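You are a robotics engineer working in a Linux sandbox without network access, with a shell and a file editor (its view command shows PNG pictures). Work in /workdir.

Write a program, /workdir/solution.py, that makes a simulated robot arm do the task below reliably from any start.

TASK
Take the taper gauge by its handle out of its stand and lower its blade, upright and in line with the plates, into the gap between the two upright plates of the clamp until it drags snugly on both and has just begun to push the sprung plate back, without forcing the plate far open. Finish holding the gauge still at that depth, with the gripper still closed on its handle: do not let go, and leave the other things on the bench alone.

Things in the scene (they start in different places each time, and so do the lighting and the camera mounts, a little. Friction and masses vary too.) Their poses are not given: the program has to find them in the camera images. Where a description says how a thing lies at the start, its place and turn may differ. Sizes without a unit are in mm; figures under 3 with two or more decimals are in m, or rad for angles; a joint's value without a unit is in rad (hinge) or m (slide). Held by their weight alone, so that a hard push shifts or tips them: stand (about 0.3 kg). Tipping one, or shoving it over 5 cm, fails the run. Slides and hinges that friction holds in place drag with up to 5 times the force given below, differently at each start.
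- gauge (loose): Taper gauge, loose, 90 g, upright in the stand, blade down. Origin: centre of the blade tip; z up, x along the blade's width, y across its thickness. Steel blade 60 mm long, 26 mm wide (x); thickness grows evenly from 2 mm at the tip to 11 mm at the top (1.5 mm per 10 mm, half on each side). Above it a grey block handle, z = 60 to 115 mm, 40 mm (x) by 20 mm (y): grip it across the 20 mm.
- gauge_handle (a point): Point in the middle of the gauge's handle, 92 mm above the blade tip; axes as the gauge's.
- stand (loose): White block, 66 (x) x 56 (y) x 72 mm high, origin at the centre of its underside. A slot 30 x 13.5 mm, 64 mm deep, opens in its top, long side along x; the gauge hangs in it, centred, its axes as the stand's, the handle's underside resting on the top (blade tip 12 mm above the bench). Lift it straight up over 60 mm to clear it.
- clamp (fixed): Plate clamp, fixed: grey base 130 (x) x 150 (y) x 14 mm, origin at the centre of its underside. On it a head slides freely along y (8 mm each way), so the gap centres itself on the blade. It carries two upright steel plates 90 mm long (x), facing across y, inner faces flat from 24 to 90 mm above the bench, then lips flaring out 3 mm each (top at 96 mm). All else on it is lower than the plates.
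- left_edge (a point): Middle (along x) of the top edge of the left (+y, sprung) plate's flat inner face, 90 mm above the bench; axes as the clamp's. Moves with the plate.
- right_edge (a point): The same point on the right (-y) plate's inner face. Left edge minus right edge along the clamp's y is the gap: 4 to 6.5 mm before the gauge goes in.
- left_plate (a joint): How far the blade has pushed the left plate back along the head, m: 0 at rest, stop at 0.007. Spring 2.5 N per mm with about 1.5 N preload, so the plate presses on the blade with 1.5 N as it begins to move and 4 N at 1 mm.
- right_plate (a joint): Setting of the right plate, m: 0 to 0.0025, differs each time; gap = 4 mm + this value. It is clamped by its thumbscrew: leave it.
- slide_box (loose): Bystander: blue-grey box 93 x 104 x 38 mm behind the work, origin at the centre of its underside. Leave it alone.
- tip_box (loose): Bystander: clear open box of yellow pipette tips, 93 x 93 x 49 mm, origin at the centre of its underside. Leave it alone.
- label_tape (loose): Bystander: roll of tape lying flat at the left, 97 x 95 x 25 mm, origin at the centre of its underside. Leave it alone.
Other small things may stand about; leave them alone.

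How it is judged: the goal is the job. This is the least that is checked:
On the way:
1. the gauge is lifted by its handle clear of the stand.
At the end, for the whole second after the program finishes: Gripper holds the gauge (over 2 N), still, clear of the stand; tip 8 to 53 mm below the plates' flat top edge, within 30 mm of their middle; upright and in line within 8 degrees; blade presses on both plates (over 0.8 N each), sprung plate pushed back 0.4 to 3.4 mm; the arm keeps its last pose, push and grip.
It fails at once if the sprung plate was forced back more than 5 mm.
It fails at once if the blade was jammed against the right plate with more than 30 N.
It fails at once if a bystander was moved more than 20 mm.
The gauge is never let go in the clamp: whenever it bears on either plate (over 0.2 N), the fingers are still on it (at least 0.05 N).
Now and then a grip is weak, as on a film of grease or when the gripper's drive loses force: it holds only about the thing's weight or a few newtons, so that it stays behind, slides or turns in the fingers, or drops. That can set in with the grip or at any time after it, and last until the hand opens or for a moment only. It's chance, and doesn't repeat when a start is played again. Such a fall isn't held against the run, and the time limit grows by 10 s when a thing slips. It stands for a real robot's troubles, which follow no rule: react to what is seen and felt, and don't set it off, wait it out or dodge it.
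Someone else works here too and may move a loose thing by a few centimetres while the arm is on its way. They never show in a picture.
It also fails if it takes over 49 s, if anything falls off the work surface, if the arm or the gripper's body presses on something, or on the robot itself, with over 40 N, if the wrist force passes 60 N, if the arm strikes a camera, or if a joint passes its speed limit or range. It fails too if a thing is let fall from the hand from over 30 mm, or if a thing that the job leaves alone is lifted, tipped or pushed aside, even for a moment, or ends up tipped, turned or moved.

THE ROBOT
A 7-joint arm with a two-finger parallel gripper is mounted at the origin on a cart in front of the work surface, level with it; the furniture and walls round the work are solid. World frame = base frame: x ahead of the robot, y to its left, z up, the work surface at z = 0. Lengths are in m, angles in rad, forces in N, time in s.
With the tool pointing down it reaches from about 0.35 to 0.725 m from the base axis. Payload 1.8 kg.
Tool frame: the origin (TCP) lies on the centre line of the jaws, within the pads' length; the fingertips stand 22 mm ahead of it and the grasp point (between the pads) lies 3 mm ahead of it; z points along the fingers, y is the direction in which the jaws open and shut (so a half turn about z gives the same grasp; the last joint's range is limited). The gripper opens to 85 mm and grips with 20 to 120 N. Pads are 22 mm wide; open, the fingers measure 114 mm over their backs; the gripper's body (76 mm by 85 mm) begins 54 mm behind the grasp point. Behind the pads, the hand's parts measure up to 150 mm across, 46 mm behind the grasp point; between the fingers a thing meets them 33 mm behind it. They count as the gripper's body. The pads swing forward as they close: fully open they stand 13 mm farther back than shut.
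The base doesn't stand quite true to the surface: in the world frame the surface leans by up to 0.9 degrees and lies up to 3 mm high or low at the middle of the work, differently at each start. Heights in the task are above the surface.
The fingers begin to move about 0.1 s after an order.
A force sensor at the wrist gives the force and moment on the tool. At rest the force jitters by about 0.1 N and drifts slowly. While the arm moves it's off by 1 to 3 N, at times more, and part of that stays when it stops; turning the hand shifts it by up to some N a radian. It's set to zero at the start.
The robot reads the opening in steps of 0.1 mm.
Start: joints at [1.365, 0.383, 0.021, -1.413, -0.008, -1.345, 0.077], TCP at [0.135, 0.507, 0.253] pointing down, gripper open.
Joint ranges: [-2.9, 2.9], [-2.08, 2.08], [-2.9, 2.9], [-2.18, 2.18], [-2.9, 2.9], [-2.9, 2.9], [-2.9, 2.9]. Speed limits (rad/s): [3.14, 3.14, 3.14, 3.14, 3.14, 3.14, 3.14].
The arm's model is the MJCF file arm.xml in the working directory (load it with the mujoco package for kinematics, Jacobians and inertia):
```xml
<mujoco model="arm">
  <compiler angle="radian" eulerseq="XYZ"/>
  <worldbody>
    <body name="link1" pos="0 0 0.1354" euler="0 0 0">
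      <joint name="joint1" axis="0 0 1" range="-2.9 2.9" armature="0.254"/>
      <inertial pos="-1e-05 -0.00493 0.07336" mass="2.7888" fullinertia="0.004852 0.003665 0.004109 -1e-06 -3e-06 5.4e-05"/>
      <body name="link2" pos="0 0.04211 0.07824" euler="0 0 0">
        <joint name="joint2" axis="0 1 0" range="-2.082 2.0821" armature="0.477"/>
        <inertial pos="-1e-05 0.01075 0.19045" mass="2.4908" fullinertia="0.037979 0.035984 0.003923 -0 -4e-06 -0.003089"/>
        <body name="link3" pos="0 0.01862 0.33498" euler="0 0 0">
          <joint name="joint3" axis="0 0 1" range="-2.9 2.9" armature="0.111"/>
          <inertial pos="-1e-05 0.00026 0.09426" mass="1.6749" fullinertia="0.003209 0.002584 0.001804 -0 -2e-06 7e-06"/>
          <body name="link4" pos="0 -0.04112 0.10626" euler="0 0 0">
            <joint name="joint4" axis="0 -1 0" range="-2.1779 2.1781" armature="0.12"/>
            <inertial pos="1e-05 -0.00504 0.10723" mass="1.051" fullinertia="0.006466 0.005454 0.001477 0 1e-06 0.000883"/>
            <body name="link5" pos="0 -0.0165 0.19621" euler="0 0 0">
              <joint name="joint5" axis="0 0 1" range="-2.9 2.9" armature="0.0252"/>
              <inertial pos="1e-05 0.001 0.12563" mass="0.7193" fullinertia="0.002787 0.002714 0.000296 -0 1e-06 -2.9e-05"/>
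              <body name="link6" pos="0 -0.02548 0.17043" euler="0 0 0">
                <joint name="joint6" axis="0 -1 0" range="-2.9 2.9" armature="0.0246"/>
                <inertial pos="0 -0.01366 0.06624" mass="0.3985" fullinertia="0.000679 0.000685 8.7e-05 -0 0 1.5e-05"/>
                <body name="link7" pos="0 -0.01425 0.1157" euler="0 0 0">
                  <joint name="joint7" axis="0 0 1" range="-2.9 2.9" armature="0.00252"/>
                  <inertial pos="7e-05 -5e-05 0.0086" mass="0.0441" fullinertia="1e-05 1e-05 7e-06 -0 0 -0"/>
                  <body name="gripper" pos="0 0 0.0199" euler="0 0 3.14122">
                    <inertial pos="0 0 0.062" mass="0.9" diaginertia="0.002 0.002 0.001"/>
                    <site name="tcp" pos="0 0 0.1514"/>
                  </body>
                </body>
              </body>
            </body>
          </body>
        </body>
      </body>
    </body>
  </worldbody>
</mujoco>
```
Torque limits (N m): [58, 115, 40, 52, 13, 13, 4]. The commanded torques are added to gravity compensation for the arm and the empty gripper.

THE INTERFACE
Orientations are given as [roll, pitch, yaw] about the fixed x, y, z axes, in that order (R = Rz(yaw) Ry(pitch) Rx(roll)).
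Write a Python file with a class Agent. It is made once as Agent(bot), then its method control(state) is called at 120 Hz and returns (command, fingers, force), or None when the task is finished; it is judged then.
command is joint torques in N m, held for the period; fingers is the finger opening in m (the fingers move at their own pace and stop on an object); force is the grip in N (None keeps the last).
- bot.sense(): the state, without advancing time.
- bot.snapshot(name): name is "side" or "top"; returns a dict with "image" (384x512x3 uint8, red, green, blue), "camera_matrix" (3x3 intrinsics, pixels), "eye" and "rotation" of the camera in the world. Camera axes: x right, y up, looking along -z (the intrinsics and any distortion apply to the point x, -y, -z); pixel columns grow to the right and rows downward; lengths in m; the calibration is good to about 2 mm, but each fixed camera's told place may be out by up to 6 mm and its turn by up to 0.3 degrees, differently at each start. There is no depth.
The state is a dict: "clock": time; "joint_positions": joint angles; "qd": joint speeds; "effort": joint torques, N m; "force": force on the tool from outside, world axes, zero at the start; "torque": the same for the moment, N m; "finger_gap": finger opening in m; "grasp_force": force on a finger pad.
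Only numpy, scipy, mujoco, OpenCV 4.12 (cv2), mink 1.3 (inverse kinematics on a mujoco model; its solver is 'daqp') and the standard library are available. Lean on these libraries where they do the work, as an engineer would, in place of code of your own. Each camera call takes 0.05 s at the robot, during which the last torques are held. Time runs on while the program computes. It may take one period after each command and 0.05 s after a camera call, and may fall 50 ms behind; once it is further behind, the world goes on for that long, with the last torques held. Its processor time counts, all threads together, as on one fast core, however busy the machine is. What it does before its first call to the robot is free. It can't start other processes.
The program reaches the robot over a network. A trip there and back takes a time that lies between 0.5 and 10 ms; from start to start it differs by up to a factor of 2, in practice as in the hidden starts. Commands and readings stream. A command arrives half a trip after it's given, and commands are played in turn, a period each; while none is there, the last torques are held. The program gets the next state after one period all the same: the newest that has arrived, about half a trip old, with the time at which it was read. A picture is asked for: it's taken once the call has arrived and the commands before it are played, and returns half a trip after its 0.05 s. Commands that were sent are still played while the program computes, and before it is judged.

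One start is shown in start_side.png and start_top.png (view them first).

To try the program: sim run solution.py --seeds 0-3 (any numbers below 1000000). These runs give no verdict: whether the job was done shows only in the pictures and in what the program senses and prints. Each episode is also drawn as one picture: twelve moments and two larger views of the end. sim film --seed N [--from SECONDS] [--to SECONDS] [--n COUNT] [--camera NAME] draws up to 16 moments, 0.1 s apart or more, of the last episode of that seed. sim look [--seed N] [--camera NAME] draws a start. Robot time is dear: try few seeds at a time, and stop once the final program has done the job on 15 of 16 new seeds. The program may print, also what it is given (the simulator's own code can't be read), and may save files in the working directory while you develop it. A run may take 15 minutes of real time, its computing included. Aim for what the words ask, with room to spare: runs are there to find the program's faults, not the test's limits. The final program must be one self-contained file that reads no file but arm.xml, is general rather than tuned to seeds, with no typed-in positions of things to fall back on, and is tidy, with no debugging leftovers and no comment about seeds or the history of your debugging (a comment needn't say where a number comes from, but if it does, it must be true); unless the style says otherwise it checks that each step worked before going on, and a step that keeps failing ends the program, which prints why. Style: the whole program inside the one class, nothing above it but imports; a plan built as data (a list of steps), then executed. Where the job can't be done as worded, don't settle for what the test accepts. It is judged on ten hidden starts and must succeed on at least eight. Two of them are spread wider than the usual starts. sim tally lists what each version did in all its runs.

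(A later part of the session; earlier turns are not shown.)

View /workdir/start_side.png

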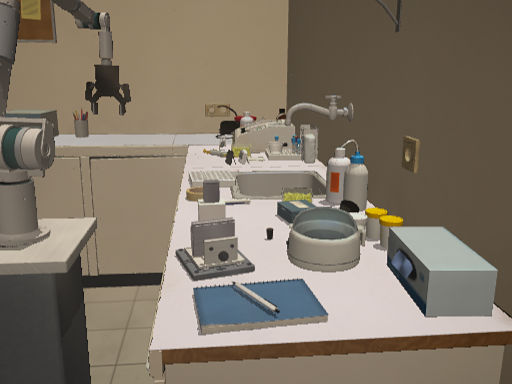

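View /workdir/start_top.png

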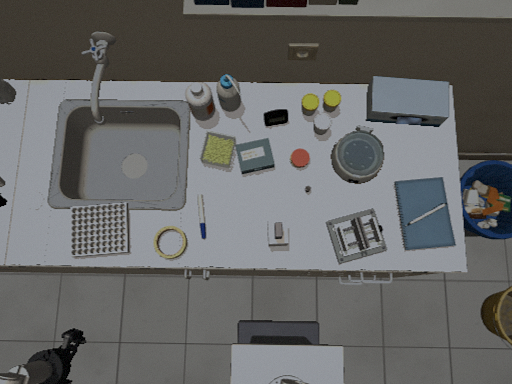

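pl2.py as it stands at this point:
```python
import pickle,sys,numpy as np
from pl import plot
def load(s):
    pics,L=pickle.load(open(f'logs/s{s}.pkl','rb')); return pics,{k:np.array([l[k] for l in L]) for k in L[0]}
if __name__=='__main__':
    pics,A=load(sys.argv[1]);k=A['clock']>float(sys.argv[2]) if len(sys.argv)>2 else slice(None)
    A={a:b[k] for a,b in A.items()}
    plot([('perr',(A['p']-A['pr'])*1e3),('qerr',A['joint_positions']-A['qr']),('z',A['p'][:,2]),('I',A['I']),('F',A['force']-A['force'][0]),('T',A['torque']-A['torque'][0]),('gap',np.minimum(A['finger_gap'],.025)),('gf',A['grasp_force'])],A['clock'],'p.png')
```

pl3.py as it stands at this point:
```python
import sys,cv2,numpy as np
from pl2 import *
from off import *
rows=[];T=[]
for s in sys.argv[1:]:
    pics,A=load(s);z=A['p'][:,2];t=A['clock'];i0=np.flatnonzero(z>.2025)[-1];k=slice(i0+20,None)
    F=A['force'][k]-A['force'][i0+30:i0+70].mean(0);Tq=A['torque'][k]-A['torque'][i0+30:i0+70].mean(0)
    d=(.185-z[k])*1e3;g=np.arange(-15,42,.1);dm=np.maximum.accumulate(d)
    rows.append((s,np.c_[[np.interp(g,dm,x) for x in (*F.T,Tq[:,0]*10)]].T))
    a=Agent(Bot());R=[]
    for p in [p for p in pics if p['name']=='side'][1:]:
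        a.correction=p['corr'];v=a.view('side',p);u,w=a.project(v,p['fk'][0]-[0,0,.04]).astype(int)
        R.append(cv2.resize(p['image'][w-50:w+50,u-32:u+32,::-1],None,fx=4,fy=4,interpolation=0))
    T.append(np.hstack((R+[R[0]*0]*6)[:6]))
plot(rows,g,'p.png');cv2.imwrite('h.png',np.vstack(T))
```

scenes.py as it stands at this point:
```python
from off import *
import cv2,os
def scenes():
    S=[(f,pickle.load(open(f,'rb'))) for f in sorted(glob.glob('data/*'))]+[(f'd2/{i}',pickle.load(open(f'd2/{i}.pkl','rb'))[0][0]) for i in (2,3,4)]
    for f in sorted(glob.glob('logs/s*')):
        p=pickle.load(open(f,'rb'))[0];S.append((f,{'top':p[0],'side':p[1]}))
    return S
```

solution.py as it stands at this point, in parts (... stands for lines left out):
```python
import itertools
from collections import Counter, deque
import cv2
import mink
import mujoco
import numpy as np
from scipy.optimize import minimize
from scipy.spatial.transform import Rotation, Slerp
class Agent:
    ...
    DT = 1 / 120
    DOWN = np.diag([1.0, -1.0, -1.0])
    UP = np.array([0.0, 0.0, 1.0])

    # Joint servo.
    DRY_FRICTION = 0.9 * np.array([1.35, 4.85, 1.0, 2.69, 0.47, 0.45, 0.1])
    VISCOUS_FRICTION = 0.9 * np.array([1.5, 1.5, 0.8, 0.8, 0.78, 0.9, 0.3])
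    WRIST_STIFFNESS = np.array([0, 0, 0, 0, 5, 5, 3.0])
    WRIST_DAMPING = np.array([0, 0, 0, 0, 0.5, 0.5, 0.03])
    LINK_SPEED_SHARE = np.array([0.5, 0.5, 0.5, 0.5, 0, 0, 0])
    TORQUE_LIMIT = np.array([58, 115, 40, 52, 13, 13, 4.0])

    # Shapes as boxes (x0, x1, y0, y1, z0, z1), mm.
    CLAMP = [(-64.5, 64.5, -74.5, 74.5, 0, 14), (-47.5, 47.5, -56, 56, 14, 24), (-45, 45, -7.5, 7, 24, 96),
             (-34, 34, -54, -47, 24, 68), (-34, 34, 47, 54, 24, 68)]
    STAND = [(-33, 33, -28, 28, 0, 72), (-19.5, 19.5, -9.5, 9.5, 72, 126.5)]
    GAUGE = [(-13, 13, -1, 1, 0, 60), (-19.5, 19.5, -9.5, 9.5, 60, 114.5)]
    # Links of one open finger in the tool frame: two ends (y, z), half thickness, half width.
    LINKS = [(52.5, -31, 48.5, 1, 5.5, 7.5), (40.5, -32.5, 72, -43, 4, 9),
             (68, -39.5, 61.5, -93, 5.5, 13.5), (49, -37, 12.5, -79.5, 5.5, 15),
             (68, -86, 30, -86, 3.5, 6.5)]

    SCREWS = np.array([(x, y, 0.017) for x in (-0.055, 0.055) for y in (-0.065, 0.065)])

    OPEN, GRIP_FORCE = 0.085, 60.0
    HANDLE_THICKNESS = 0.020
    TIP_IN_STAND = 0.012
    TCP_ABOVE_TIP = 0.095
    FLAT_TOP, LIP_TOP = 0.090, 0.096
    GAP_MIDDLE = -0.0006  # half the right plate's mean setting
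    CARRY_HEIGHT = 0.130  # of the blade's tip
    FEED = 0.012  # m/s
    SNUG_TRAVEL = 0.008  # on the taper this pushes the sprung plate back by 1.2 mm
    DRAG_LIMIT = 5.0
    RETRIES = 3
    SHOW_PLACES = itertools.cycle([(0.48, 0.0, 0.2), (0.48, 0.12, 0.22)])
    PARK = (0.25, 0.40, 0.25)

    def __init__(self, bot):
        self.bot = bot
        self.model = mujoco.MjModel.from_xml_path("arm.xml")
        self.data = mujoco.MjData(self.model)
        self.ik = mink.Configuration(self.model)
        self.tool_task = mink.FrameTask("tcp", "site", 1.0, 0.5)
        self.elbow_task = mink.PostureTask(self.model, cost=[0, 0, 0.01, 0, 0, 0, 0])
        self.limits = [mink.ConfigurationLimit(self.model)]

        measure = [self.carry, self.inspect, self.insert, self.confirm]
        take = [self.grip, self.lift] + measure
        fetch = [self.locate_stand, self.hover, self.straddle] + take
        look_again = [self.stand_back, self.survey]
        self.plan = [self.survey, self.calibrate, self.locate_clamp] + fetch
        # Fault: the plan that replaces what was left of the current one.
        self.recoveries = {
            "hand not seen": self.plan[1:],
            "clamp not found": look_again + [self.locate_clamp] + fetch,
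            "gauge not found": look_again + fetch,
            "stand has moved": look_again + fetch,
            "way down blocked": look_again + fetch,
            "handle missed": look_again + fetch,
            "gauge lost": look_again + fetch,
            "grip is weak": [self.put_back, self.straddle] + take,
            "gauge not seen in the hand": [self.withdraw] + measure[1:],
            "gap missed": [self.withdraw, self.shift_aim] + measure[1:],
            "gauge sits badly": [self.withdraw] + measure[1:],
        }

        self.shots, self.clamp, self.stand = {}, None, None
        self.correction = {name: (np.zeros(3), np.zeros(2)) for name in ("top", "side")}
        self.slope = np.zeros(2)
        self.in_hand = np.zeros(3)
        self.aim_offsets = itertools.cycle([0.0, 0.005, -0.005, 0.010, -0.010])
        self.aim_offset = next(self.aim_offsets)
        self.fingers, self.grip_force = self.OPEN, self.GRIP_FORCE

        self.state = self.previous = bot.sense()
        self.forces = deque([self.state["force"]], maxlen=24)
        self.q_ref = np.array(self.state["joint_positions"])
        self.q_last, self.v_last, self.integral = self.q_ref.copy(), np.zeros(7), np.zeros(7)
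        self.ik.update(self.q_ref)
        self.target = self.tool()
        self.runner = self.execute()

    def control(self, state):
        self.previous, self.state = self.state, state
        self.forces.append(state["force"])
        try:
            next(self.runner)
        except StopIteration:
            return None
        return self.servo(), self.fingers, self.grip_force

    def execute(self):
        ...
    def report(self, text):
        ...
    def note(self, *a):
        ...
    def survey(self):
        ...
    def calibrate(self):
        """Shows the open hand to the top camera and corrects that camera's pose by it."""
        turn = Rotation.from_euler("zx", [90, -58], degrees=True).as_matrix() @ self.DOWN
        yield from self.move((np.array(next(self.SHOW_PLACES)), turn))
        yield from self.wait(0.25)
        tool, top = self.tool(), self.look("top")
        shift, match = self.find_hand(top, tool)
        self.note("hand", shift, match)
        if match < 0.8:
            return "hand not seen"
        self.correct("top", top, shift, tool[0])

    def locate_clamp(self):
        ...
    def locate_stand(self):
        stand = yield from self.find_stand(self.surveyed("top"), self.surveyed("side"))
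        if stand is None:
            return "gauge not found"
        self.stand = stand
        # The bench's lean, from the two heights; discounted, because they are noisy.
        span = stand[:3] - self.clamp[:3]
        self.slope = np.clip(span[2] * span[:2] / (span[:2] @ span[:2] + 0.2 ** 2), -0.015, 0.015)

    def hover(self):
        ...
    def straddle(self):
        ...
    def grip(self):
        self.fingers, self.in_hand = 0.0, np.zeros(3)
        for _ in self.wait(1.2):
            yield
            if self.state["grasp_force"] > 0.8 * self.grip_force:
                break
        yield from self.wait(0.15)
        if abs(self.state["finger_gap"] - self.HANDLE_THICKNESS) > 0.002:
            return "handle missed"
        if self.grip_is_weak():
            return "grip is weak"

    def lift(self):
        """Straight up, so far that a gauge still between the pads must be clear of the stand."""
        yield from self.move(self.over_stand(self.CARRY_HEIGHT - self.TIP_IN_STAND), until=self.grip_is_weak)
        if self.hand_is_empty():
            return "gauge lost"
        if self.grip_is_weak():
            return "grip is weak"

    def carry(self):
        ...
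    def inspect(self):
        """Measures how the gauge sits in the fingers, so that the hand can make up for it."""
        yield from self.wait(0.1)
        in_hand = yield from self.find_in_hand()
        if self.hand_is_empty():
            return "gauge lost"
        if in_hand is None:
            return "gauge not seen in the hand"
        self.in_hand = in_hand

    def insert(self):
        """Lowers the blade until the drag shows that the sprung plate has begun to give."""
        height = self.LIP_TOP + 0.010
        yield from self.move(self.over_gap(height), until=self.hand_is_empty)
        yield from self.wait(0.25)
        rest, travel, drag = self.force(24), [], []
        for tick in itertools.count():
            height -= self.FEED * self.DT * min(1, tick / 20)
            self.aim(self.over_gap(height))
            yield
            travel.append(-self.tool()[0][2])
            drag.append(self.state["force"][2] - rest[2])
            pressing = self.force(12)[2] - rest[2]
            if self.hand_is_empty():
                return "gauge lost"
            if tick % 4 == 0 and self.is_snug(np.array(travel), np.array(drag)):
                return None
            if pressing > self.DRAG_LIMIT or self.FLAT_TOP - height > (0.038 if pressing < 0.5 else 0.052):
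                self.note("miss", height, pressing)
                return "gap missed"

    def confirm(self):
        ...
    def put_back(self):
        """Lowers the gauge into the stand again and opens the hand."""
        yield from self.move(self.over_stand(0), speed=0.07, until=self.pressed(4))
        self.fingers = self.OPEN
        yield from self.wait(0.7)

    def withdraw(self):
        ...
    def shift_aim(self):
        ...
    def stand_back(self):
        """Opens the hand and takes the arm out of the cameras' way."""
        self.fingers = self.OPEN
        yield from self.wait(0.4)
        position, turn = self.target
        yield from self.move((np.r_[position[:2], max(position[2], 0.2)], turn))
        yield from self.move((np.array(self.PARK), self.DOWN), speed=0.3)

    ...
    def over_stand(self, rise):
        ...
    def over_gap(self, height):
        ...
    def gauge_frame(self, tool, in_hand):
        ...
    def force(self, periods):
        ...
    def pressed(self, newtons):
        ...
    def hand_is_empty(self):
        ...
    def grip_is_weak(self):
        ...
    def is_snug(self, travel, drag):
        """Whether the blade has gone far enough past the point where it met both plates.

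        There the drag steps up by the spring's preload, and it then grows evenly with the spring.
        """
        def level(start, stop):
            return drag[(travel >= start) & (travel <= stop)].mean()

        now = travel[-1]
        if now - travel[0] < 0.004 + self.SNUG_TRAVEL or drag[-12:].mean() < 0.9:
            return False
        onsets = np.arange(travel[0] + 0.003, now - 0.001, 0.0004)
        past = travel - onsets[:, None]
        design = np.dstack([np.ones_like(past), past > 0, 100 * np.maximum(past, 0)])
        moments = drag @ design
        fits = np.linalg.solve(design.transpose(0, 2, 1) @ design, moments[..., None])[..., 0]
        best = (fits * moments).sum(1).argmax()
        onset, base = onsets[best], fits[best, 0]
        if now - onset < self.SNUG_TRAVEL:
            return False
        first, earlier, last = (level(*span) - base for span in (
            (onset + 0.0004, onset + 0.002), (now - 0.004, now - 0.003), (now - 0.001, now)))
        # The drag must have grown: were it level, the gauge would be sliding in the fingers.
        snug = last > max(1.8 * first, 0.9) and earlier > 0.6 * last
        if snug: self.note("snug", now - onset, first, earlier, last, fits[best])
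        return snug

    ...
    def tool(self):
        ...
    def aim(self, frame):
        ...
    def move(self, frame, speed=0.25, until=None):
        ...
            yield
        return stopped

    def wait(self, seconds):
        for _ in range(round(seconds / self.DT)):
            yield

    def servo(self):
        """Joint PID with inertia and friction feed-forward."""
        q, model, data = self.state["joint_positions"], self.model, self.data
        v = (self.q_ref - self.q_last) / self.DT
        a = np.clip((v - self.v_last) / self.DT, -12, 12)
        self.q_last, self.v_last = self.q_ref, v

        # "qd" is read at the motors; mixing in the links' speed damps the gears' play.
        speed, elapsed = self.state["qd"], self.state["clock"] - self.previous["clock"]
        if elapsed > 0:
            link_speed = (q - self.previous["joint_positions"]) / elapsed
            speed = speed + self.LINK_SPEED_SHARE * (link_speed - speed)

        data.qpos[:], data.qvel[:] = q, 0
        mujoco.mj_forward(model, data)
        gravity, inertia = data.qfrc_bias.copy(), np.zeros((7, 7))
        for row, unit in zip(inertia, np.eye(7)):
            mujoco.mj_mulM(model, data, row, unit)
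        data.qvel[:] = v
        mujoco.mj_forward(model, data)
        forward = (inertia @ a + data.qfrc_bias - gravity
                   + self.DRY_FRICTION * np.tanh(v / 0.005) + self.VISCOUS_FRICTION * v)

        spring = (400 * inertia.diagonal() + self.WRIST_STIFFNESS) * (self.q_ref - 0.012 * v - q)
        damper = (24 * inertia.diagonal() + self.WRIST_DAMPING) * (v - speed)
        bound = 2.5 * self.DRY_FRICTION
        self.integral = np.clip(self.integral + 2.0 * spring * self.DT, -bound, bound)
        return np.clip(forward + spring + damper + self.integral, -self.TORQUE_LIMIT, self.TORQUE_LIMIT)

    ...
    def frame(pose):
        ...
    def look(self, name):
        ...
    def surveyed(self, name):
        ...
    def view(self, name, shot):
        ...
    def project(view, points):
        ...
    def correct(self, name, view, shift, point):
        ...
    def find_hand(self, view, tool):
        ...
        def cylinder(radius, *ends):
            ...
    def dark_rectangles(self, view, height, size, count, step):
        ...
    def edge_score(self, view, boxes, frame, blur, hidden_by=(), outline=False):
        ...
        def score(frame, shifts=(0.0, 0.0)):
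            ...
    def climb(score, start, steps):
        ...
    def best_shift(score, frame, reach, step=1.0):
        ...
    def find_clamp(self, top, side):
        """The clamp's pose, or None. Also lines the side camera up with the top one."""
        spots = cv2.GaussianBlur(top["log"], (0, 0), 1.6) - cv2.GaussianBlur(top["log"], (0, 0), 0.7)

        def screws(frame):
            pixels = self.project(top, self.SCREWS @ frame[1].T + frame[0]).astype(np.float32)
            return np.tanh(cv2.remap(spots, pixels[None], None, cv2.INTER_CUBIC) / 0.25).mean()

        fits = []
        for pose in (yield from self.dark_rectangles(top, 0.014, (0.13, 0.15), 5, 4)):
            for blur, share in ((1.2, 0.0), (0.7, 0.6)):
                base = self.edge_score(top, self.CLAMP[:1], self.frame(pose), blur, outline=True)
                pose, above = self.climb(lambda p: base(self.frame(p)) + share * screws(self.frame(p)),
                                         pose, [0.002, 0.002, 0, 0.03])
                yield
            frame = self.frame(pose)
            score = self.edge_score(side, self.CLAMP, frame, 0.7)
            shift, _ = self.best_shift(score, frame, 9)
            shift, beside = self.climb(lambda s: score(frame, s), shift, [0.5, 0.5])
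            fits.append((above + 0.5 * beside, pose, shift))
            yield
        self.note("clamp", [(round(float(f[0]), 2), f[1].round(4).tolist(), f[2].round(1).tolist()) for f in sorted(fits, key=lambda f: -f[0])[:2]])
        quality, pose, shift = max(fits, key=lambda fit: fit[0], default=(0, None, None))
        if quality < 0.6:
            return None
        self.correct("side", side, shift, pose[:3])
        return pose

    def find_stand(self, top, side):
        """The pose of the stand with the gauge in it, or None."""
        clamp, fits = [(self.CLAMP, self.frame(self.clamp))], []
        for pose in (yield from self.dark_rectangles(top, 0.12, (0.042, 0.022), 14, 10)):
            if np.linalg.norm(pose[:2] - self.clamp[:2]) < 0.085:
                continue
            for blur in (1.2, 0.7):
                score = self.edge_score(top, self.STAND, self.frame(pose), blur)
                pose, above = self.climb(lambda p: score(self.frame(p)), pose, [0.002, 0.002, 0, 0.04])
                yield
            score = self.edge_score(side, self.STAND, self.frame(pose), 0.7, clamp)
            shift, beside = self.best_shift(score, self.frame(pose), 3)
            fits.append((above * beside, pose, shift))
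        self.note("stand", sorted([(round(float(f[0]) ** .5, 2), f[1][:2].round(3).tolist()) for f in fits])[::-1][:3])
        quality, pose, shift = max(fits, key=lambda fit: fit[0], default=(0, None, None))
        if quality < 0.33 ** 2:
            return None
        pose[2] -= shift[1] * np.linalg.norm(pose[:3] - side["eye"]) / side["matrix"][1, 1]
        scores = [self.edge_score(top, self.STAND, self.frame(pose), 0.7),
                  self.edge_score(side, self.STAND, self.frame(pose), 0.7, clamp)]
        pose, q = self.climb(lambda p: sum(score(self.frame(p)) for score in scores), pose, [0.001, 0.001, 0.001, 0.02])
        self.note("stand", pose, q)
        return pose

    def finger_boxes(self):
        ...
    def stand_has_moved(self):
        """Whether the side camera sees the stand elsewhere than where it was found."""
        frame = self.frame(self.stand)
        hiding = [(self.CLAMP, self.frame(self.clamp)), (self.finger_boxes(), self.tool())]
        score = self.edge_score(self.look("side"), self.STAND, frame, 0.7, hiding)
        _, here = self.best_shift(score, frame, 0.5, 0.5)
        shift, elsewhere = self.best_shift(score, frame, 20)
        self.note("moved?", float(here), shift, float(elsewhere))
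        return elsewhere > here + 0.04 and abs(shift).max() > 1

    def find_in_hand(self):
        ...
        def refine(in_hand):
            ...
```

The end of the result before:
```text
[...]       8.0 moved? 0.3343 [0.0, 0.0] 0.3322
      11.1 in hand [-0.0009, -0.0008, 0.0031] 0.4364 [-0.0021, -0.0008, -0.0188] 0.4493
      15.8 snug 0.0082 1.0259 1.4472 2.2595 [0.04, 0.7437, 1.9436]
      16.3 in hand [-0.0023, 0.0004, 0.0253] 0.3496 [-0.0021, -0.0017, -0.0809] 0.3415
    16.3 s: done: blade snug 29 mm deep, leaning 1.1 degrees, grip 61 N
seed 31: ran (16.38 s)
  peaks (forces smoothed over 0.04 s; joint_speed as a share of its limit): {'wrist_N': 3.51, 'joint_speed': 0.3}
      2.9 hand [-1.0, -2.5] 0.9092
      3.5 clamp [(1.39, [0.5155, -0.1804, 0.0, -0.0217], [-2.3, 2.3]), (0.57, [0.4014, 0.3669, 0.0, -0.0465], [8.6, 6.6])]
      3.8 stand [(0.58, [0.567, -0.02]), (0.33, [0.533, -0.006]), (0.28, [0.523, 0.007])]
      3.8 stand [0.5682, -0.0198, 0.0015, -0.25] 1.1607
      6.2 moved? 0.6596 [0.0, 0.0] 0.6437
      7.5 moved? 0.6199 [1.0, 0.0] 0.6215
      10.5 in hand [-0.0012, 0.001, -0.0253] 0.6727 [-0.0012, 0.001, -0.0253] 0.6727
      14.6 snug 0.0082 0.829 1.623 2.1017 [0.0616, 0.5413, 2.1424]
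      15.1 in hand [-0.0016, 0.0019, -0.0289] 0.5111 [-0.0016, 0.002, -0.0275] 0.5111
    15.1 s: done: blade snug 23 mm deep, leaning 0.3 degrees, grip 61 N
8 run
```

```bash
cd /workdir; cat > pl3.py <<'E'
import sys,cv2,numpy as np
from pl2 import *
rows=[]
for s in sys.argv[1:]:
    pics,A=load(s);z=A['p'][:,2];t=A['clock'];vz=np.diff(A['pr'][:,2])*120
    k=np.flatnonzero(np.abs(vz+.012)<1e-4);br=np.flatnonzero(np.diff(k)>30);k=k[br[-1]+1:] if len(br) else k
    i0=k[0]-20;k=slice(i0,None)
    F=A['force'][k]-A['force'][i0-20:i0].mean(0);Tq=A['torque'][k]-A['torque'][i0-20:i0].mean(0)
    d=(z[i0]-z[k])*1e3-16;g=np.arange(-16,42,.1);dm=np.maximum.accumulate(d)
    rows.append((s,np.c_[[np.interp(g,dm,x) for x in (*F.T,Tq[:,0]*10,(A['p']-A['pr'])[k,1]*1e3)]].T))
    j=np.unravel_index(np.abs(A['qd']).argmax(),A['qd'].shape);print(s,'maxqd',t[j[0]],j[1],A['qd'][j].round(2),'q7',A['qr'][:,6].min().round(2),A['qr'][:,6].max().round(2),'q4',A['qr'][:,3].min().round(2))
plot(rows,g,'p.png')
E
python pl3.py 24 25 26 27 28 29 30 31
```

View /workdir/p.png

```text
24 maxqd 10.2083 6 -1.54 q7 -0.69 0.99 q4 -1.74
25 maxqd 8.9167 6 1.42 q7 -0.79 0.35 q4 -1.82
26 maxqd 1.6583 4 -0.73 q7 -0.69 0.24 q4 -1.84
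27 maxqd 10.175 6 -1.05 q7 -0.69 0.82 q4 -1.72
28 maxqd 9.625 6 1.03 q7 -0.69 0.66 q4 -1.72
29 maxqd 1.6917 4 -0.76 q7 -0.69 0.25 q4 -1.72
30 maxqd 1.625 4 -0.76 q7 -0.69 0.4 q4 -1.72
31 maxqd 1.675 4 -0.76 q7 -0.69 0.29 q4 -1.72
```

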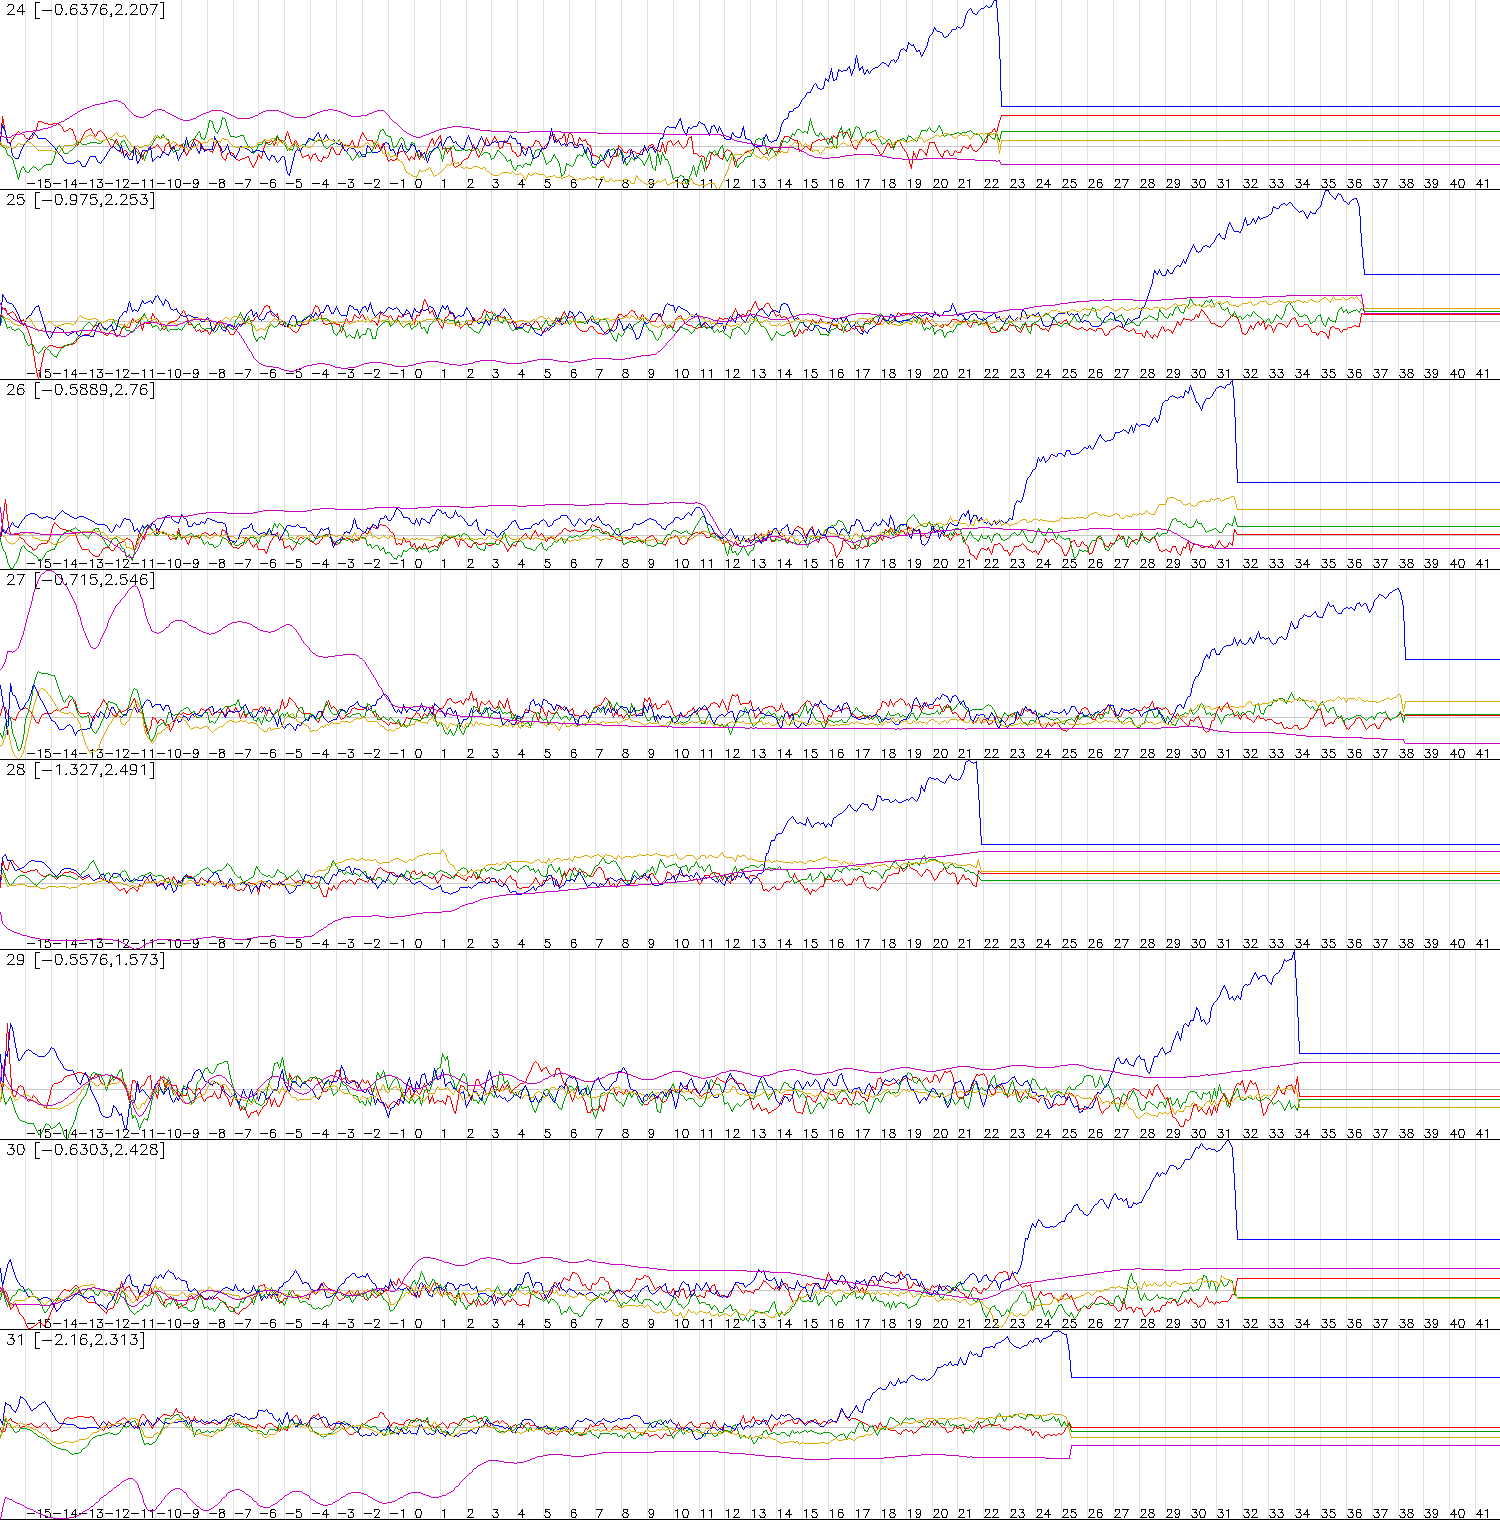

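```bash
cd /workdir; cat > t2.py <<'E'
from scenes import *
Agent.note=lambda *a:0
for f,d in scenes():
    a=Agent(Bot());a.shots=d;run(a.locate_clamp());top,side=a.surveyed('top'),a.surveyed('side');clamp=[(a.CLAMP,a.frame(a.clamp))];F=[]
    for rank,pose in enumerate(run(a.dark_rectangles(top,.12,(.042,.022),14,10))):
        if np.linalg.norm(pose[:2]-a.clamp[:2])<.085: continue
        for blur in (1.2,.7):
            sc=a.edge_score(top,a.STAND,a.frame(pose),blur);pose,ab=a.climb(lambda p:sc(a.frame(p)),pose,[.002,.002,0,.04])
        fr=a.frame(pose);sh,be=a.best_shift(a.edge_score(side,a.STAND,fr,.7,clamp),fr,3)
        ho=float(a.edge_score(top,a.STAND[1:],fr,.7,outline=True)(fr))
        ring=np.array([(x,y,.072) for x in(-.028,-.014,0,.014,.028) for y in(-.022,.022)]+[(x,y,.072) for x in(-.028,.028) for y in (-.01,0,.01)])
        g=lambda P:cv2.remap(top['grey'],a.project(top,P@fr[1].T+fr[0]).astype(np.float32)[None],None,1)[0]
        u,v=a.project(top,fr[0]).astype(int);b=np.percentile(top['grey'][v-40:v+40,u-40:u+40],70)
        ht=g(np.array([(x,y,.127) for x in(-.013,0,.013) for y in(-.004,.004)]))
        F.append((np.sqrt(ab*be),rank,ab,be,ho,(g(ring)>.88*b).mean(),ht.mean()/b,ht.std()/b,*pose[:2]))
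    F=np.array(sorted(F)[::-1]);o=F[np.linalg.norm(F[:,-2:]-F[0,-2:],axis=1)>.008]
    print(f[-8:],F[0,:-2].round(2),o[0,:-2].round(2),np.linalg.norm(o[0,-2:]-F[0,-2:]).round(3))
E
python t2.py
```

```text
ta/0.pkl [0.61 0.   0.59 0.62 0.84 0.75 0.55 0.02] [0.25 5.   0.26 0.25 0.48 0.69 0.47 0.08] 0.324
ta/1.pkl [0.62 0.   0.62 0.61 0.85 0.75 0.52 0.01] [0.27 9.   0.32 0.22 0.23 0.31 0.47 0.01] 0.373
ta/2.pkl [0.63 0.   0.62 0.64 0.79 0.88 0.67 0.02] [ 0.26 10.    0.28  0.25  0.32  0.31  0.47  0.01] 0.4
ta/3.pkl [ 0.61 10.    0.63  0.59  0.63  0.69  0.52  0.01] [ 0.26 12.    0.36  0.19  0.22  0.38  0.45  0.11] 0.577
ta/4.pkl [0.59 2.   0.59 0.6  0.83 0.88 0.64 0.02] [0.19 6.   0.16 0.21 0.22 0.75 0.49 0.2 ] 0.26
ta/5.pkl [0.64 0.   0.57 0.73 0.59 0.56 0.66 0.04] [0.18 2.   0.16 0.19 0.41 1.   0.26 0.05] 0.207
ta/6.pkl [0.59 2.   0.54 0.64 0.71 0.81 0.72 0.02] [ 0.27  6.    0.3   0.24 -0.08  0.69  0.84  0.11] 0.043
ta/7.pkl [0.63 0.   0.55 0.71 0.69 0.88 0.56 0.03] [ 0.27 13.    0.3   0.24 -0.17  0.69  0.99  0.02] 0.219
d2/2 [0.63 1.   0.63 0.63 0.68 0.38 0.54 0.03] [ 0.29 10.    0.32  0.26  0.46  0.88  0.29  0.08] 0.169
d2/3 [0.47 0.   0.47 0.48 0.67 0.88 0.62 0.02] [0.24 5.   0.35 0.17 0.23 0.38 0.53 0.01] 0.269
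d2/4 [0.43 1.   0.45 0.41 0.8  0.62 0.5  0.01] [0.32 3.   0.31 0.32 0.26 0.31 0.42 0.15] 0.009
/s20.pkl [0.43 1.   0.39 0.48 0.66 0.75 0.49 0.02] [0.23 6.   0.27 0.2  0.25 0.75 0.4  0.18] 0.096
/s21.pkl [0.59 2.   0.55 0.63 0.7  0.62 0.59 0.02] [ 0.52 10.    0.45  0.61 -0.12  0.19  0.53  0.15] 0.022
/s22.pkl [0.57 1.   0.6  0.54 0.8  0.88 0.62 0.02] [0.28 0.   0.35 0.22 0.43 0.88 0.28 0.05] 0.267
/s23.pkl [0.49 2.   0.46 0.53 0.66 0.38 0.55 0.01] [0.21 3.   0.2  0.22 0.2  0.19 0.48 0.01] 0.289
/s24.pkl [0.59 1.   0.53 0.66 0.64 0.94 0.79 0.01] [0.21 4.   0.22 0.2  0.43 0.75 0.35 0.07] 0.284
/s25.pkl [0.45 0.   0.45 0.45 0.71 0.5  0.59 0.01] [ 0.25 11.    0.23  0.28  0.19  0.25  0.48  0.11] 0.013
/s26.pkl [0.61 2.   0.59 0.63 0.78 0.81 0.61 0.02] [0.26 8.   0.31 0.22 0.31 0.31 0.51 0.01] 0.348
/s27.pkl [0.57 0.   0.65 0.5  0.83 0.75 0.59 0.02] [ 0.31 12.    0.31  0.31  0.14  0.25  0.36  0.19] 0.013
/s28.pkl [0.69 6.   0.67 0.7  0.82 0.56 0.63 0.02] [0.41 1.   0.46 0.35 0.04 0.12 0.23 0.1 ] 0.019
/s29.pkl [0.59 0.   0.65 0.53 0.87 0.88 0.56 0.01] [ 0.21 13.    0.22  0.21  0.09  0.88  0.84  0.29] 0.041
/s30.pkl [0.41 3.   0.52 0.32 0.82 0.5  0.56 0.02] [ 0.27 12.    0.25  0.28  0.08  0.25  0.43  0.16] 0.024
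/s31.pkl [ 0.58 10.    0.55  0.61  0.59  0.69  0.69  0.02] [0.34 0.   0.36 0.32 0.39 0.31 0.33 0.18] 0.036
```

```bash
cd /workdir; python - <<'E'
s=open('solution.py').read()
def rep(a,b):
    global s
    assert s.count(a)==1,a
    s=s.replace(a,b)
rep('''        for pose in (yield from self.dark_rectangles(top, 0.12, (0.042, 0.022), 14, 10)):
''','''        # Seen from above the handle shows its top alone, or its sides too.
        guesses = yield from self.dark_rectangles(top, 0.12, (0.042, 0.022), 16, 10)
        guesses += yield from self.dark_rectangles(top, 0.10, (0.048, 0.030), 10, 10)
        for pose in guesses:
''')
rep('''            score = self.edge_score(side, self.STAND, self.frame(pose), 0.7, clamp)
            shift, beside = self.best_shift(score, self.frame(pose), 3)
            fits.append((above * beside, pose, shift))''','''            frame = self.frame(pose)
            handle = self.edge_score(top, self.STAND[1:], frame, 0.7, outline=True)(frame)
            shift, beside = self.best_shift(self.edge_score(side, self.STAND, frame, 0.7, clamp), frame, 4)
            fits.append((np.cbrt(above * beside * handle), pose, shift))''')
rep("round(float(f[0]) ** .5, 2)","round(float(f[0]), 2)");rep("quality < 0.33 ** 2","quality < 0.38");rep("if quality < 0.6:","if quality < 0.75:")
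rep("self.integral + 2.0 * spring","self.integral + self.INTEGRAL_RATE * spring")
rep("    TORQUE_LIMIT =","    INTEGRAL_RATE = np.array([2, 2, 2, 2, 5, 4, 4.0])\n    TORQUE_LIMIT =")
rep("SNUG_TRAVEL = 0.008  # on the taper this pushes the sprung plate back by 1.2 mm\n    DRAG_LIMIT = 5.0","SNUG_TRAVEL = 0.0085  # on the taper this pushes the sprung plate back by 1.3 mm\n    SNUG_DRAG, DRAG_LIMIT = 1.9, 5.0")
rep("drag[-12:].mean() < 0.9","drag[-10:].mean() < self.SNUG_DRAG");rep("last > max(1.8 * first, 0.9)","last > max(1.8 * first, 0.9 * self.SNUG_DRAG)")
rep('''        yield from self.wait(0.25)
        rest, travel''','''        yield from self.settle()
        rest, travel''')
rep('''    def servo(self):''','''    def settle(self):
        """Waits, a second at most, until the blade's tip has stayed on its mark across the gap."""
        on_mark = 0
        for _ in self.wait(1.0):
            yield
            error = self.gauge_frame(self.tool(), self.in_hand)[0] - self.gauge_frame(self.target, self.in_hand)[0]
            on_mark = on_mark + 1 if abs(error @ self.target[1][:, 1]) < 0.0012 else 0
            if on_mark >= 30:
                return

    def servo(self):''')
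rep('''        self.stand = stand
''','''        # A second look that finds it where it was shows that the side camera's alarm was false.
        unmoved = self.stand is not None and np.linalg.norm(stand[:2] - self.stand[:2]) < 0.004
        self.stand, self.alarm_pixels = stand, 4 if unmoved else 1
''')
rep("elsewhere > here + 0.04 and abs(shift).max() > 1","elsewhere > here + 0.04 and abs(shift).max() > self.alarm_pixels")
rep("self.slope = np.zeros(2)\n","self.slope, self.alarm_pixels = np.zeros(2), 1\n")
rep('''speed=0.07, until=self.pressed(4))
''','''speed=0.07, until=self.pressed(5))
        if self.tool()[0][2] - self.over_stand(0)[0][2] > 0.045 and not self.hand_is_empty():
            return "slot missed"
''')
rep('''            "gauge not seen in the hand"''','''            "slot missed": [self.withdraw] + measure,
            "gauge not seen in the hand"''')
rep('''        return self.servo(), self.fingers, self.grip_force''','''        if self.holding and self.grip_is_weak():
            self.grip_force = self.FULL_FORCE
        return self.servo(), self.fingers, self.grip_force''')
rep("OPEN, GRIP_FORCE = 0.085, 60.0","OPEN, GRIP_FORCE, FULL_FORCE = 0.085, 60.0, 120.0")
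rep("self.fingers, self.grip_force = self.OPEN, self.GRIP_FORCE\n","self.fingers, self.grip_force, self.holding = self.OPEN, self.GRIP_FORCE, False\n")
rep('''            return "grip is weak"

    def lift''','''            return "grip is weak"
        self.holding = True

    def lift''')
rep('''        self.fingers = self.OPEN
        yield from self.wait(0.7)''','''        yield from self.open_hand()''')
rep('''        self.fingers = self.OPEN
        yield from self.wait(0.4)
''','''        yield from self.open_hand()
''')
rep('''    def settle(self):''','''    def open_hand(self):
        self.fingers, self.grip_force, self.holding = self.OPEN, self.GRIP_FORCE, False
        for _ in self.wait(1.0):
            yield
            if self.state["finger_gap"] > self.OPEN - 0.005:
                return

    def settle(self):''')
open('solution.py','w').write(s)
E
python - <<'E'
from scenes import *
Agent.note=lambda s,*a:print('   ',a[1]) if a[0]=='stand' and len(a)==2 else 0
for f,d in scenes():
    a=Agent(Bot());a.shots=d;run(a.locate_clamp());r=run(a.locate_stand())
    if r: print(f,r)
E
cat > inj.txt <<'E'

_Spied=Agent
class Agent(_Spied):
    once=True
    def locate_stand(s):
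        r=yield from super().locate_stand()
        if s.once and MODE=='movedy': s.once=False; s.stand=s.stand+[0,.022,0,0]
        return r
    def shift_aim(s):
        yield from super().shift_aim()
    def over_gap(s,h):
        p,R=super().over_gap(h)
        return p+R[:,1]*{'lip':.0065,'out':-.013}.get(MODE,0),R
    def over_stand(s,r):
        p,R=super().over_stand(r)
        if MODE=='turned': return p+R[:,0]*.005+[0,0,.014], R@Rotation.from_euler('y',14,degrees=True).as_matrix()
        return p,R
    def control(s,st):
        if MODE=='weak' and s.holding and s.once and s.tool()[0][2]>.17: s.once=False; s.fake=True
        if MODE=='slide' and s.holding and s.once and s.tool()[0][2]>.14: s.once=False; s.drop=30
        if s.fingers>.05: s.fake=False
        if getattr(s,'fake',False): st=dict(st,grasp_force=6.)
        r=super().control(st)
        if getattr(s,'drop',0)>0 and r: s.drop-=1; r=(r[0],.024,r[2])
        return r
E
cat > inj.sh <<'E'
cat solution.py wrap.txt inj.txt > inj_$1.py; echo "MODE='$1'" >> inj_$1.py; echo == $1; sim run inj_$1.py --seeds $2 | grep -vE '^ +[0-9.]+ (survey|calibrate|locate_|hover$|straddle$|grip$|lift$|carry$|inspect$|insert$|confirm$|clamp|hand)|printed'
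E
bash inj.sh movedy 40; bash inj.sh lip 41; bash inj.sh out 42; bash inj.sh turned 43; bash inj.sh weak 44; bash inj.sh slide 45
```

```text
    [(0.68, [0.549, 0.189]), (0.67, [0.549, 0.189]), (0.67, [0.549, 0.189])]
    [(0.69, [0.43, -0.155]), (0.69, [0.43, -0.155]), (0.69, [0.43, -0.155])]
    [(0.68, [0.416, -0.155]), (0.68, [0.416, -0.155]), (0.62, [0.415, -0.156])]
    [(0.62, [0.457, -0.218]), (0.62, [0.457, -0.218]), (0.31, [0.455, 0.263])]
    [(0.66, [0.483, -0.064]), (0.66, [0.482, -0.064]), (0.66, [0.482, -0.064])]
    [(0.68, [0.465, 0.058]), (0.63, [0.462, 0.061]), (0.27, [0.346, 0.317])]
    [(0.63, [0.436, -0.113]), (0.63, [0.436, -0.113]), (0.24, [0.352, 0.257])]
    [(0.65, [0.526, 0.155]), (0.65, [0.526, 0.155]), (0.64, [0.527, 0.16])]
    [(0.7, [0.546, 0.187]), (0.69, [0.546, 0.187]), (0.66, [0.546, 0.186])]
    [(0.53, [0.449, 0.162]), (0.53, [0.449, 0.162]), (0.25, [0.716, 0.132])]
    [(0.53, [0.446, -0.04]), (0.53, [0.445, -0.04]), (0.3, [0.436, -0.04])]
    [(0.5, [0.437, 0.207]), (0.5, [0.436, 0.207]), (0.24, [0.39, 0.29])]
    [(0.62, [0.522, -0.133]), (0.62, [0.522, -0.133]), (0.32, [0.512, -0.132])]
    [(0.64, [0.579, 0.086]), (0.64, [0.579, 0.086]), (0.62, [0.58, 0.086])]
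    [(0.54, [0.543, -0.117]), (0.54, [0.543, -0.117]), (0.54, [0.543, -0.117])]
    [(0.61, [0.489, 0.049]), (0.6, [0.489, 0.05]), (0.27, [0.741, -0.077])]
    [(0.53, [0.451, -0.109]), (0.52, [0.452, -0.109]), (0.25, [0.442, -0.105])]
    [(0.66, [0.436, -0.129]), (0.66, [0.436, -0.129]), (0.66, [0.436, -0.129])]
    [(0.65, [0.65, 0.042]), (0.65, [0.649, 0.042]), (0.64, [0.649, 0.042])]
    [(0.73, [0.545, -0.206]), (0.73, [0.544, -0.206]), (0.72, [0.544, -0.206])]
    [(0.67, [0.474, -0.177]), (0.67, [0.474, -0.177]), (0.67, [0.474, -0.177])]
    [(0.52, [0.467, -0.217]), (0.51, [0.468, -0.218]), (0.51, [0.467, -0.217])]
    [(0.58, [0.574, -0.018]), (0.58, [0.574, -0.018]), (0.35, [0.541, -0.003])]
== movedy
seed 40: ran (21.43 s, 0.09 s of it while the program computed)
  peaks (forces smoothed over 0.04 s; joint_speed as a share of its limit): {'wrist_N': 3.79, 'joint_speed': 0.38}
    log 842940205801
      4.1 stand [(0.63, [0.481, 0.165]), (0.63, [0.481, 0.165]), (0.26, [0.473, 0.164])]
      4.1 stand [0.4802, 0.1653, -0.0012, -0.2227] 1.2194
      6.4 moved? 0.5823 [0.0, 2.0] 0.6534
    6.4 s: hover: stand has moved, trying again
      8.4 stand_back
      9.1 stand [(0.63, [0.481, 0.166]), (0.63, [0.481, 0.165]), (0.24, [0.47, 0.168])]
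      9.1 stand [0.4802, 0.1651, -0.0013, -0.2246] 1.2228
      10.8 moved? 0.6629 [0.0, 0.0] 0.6629
      12.1 moved? 0.5988 [0.0, 0.0] 0.5959
      15.4 in hand [-0.0001, -0.0007, 0.0225] 0.5963 [0.0021, -0.0001, 0.0552] 0.6161
      19.5 snug 0.009 1.0395 1.691 2.4036 [0.1494, 0.6505, 1.9821]
      20.0 in hand [0.0009, -0.0016, 0.0315] 0.3322 [-0.0011, -0.0002, 0.0103] 0.3315
    20.0 s: done: blade snug 24 mm deep, leaning 0.4 degrees, grip 60 N
seed 40 drawn, picture: /workdir/pics/film_26_40.png
1 run
== lip
seed 41: ran (20.88 s, 0.08 s of it while the program computed)
  peaks (forces smoothed over 0.04 s; joint_speed as a share of its limit): {'wrist_N': 4.1, 'joint_speed': 0.34}
    log 883431242259
      4.1 stand [(0.68, [0.474, -0.128]), (0.67, [0.474, -0.128]), (0.67, [0.474, -0.128])]
      4.1 stand [0.4726, -0.127, 0.003, 0.4961] 1.1745
      5.8 moved? 0.4115 [0.0, 0.0] 0.4038
      7.2 moved? 0.3816 [0.0, 0.0] 0.3782
      10.3 in hand [0.0005, 0.0003, -0.0033] 0.5412 [0.0005, 0.0003, -0.0033] 0.5412
      12.7 miss 0.0873 5.1377
    12.7 s: insert: gap missed, trying again
      13.4 withdraw
      13.7 shift_aim
      13.9 in hand [0.0009, 0.0004, 0.0067] 0.5512 [0.0009, 0.0004, 0.0067] 0.5513
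      19.0 snug 0.0115 0.1637 1.5392 1.968 [0.0176, -0.0194, 1.8631]
      19.5 in hand [-0.0005, 0.0001, 0.0081] 0.3583 [-0.0004, 0.0001, 0.0093] 0.3583
    19.5 s: done: blade snug 29 mm deep, leaning 0.1 degrees, grip 61 N
seed 41 drawn, picture: /workdir/pics/film_27_41.png
1 run
== out
seed 42: ran (37.15 s, 0.17 s of it while the program computed)
  peaks (forces smoothed over 0.04 s; joint_speed as a share of its limit): {'wrist_N': 4.49, 'joint_speed': 0.26}
    log 915968883558
      4.1 stand [(0.66, [0.439, -0.198]), (0.66, [0.439, -0.198]), (0.65, [0.439, -0.198])]
      4.1 stand [0.4399, -0.1982, -0.0018, -0.1941] 1.2462
      6.4 moved? 0.6123 [0.0, 0.0] 0.6123
      7.8 moved? 0.5947 [0.0, 0.0] 0.5947
      11.0 in hand [-0.0017, 0.0023, -0.0094] 0.6365 [-0.0016, 0.0022, -0.0075] 0.636
      16.3 miss 0.0519 0.137
    16.3 s: insert: gap missed, trying again
      17.6 withdraw
      17.9 shift_aim
      18.1 in hand [-0.002, 0.0011, -0.0238] 0.6642 [-0.0022, 0.0012, -0.0284] 0.664
      23.7 miss 0.0519 0.0655
    23.7 s: insert: gap missed, trying again
      25.0 withdraw
      25.3 shift_aim
      25.5 in hand [-0.0014, 0.0007, -0.0189] 0.6487 [-0.0015, 0.0003, -0.0229] 0.6487
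      28.4 miss 0.0882 5.1045
    28.4 s: insert: gap missed, trying again
      29.1 withdraw
      29.5 shift_aim
      29.7 in hand [-0.0014, 0.0002, -0.0112] 0.6606 [-0.0016, 0.0003, -0.0156] 0.6614
      35.7 miss 0.0519 -0.019
    35.7 s: giving up at insert: gap missed
seed 42 drawn, picture: /workdir/pics/film_28_42.png
1 run
== turned
seed 43: ran (17.66 s, 0.06 s of it while the program computed)
  peaks (forces smoothed over 0.04 s; joint_speed as a share of its limit): {'wrist_N': 3.29, 'joint_speed': 0.32}
    log 963497145674
      4.0 stand [(0.71, [0.449, -0.238]), (0.66, [0.45, -0.238]), (0.65, [0.449, -0.238])]
      4.0 stand [0.4484, -0.2375, 0.0015, -0.2544] 1.3663
      6.5 moved? 0.5367 [0.0, 0.0] 0.5367
      7.8 moved? 0.541 [0.0, 0.0] 0.5373
      11.1 in hand [-0.0035, 0.008, -0.1213] 0.2114 [-0.0053, -0.0143, 0.2167] 0.6177
      15.8 snug 0.0087 1.0327 1.8785 2.4843 [0.2784, 0.7748, 2.1397]
      16.3 in hand [-0.0061, -0.0129, 0.2122] 0.3882 [-0.0062, -0.0129, 0.2094] 0.3881
    16.3 s: done: blade snug 25 mm deep, leaning 0.5 degrees, grip 61 N
seed 43 drawn, picture: /workdir/pics/film_29_43.png
1 run
== weak
seed 44: ran (21.59 s, 0.06 s of it while the program computed)
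  peaks (forces smoothed over 0.04 s; joint_speed as a share of its limit): {'wrist_N': 3.28, 'joint_speed': 0.29}
    log 991216965801
      4.1 stand [(0.64, [0.518, -0.182]), (0.64, [0.518, -0.182]), (0.34, [0.497, -0.17])]
      4.1 stand [0.5162, -0.1808, 0.0048, -0.4698] 1.1396
      6.6 moved? 0.5568 [0.0, 0.0] 0.5568
      7.9 moved? 0.5525 [0.0, 0.0] 0.5525
    9.3 s: lift: grip is weak, trying again
      10.9 put_back
      11.4 moved? 0.5591 [0.0, 0.0] 0.5591
      14.7 in hand [-0.0002, 0.0005, 0.0] 0.4459 [-0.0002, 0.0005, 0.0] 0.4459
      19.7 snug 0.0087 0.772 1.6219 2.177 [0.0392, 0.5333, 2.0223]
      20.2 in hand [-0.0005, 0.0018, -0.0034] 0.2595 [-0.0006, 0.0021, 0.0007] 0.2591
    20.2 s: done: blade snug 34 mm deep, leaning 0.3 degrees, grip 60 N
seed 44 drawn, picture: /workdir/pics/film_30_44.png
1 run
== slide
seed 45: ran (20.96 s, 0.06 s of it while the program computed)
  peaks (forces smoothed over 0.04 s; joint_speed as a share of its limit): {'wrist_N': 12.16, 'joint_speed': 0.31}
    log 023722314946
      4.1 stand [(0.64, [0.547, -0.212]), (0.64, [0.547, -0.212]), (0.64, [0.547, -0.213])]
      4.1 stand [0.5491, -0.2132, -0.003, 0.2951] 1.1398
      5.9 moved? 0.5467 [0.0, 0.0] 0.5467
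      7.3 moved? 0.5215 [0.0, 0.0] 0.5165
    8.7 s: lift: grip is weak, trying again
      10.0 put_back
      10.8 moved? 0.4758 [1.0, 0.0] 0.5183
      14.3 in hand [0.0004, 0.0004, -0.0052] 0.5025 [0.0004, 0.0004, -0.0052] 0.5025
      19.1 snug 0.0086 0.9045 1.3232 1.9148 [0.0767, 0.6973, 1.4063]
      19.6 in hand [0.0013, -0.0017, 0.0147] 0.2938 [0.0012, -0.0025, 0.0047] 0.2936
    19.6 s: done: blade snug 34 mm deep, leaning 1.0 degrees, grip 117 N
seed 45 drawn, picture: /workdir/pics/film_31_45.png
1 run
```

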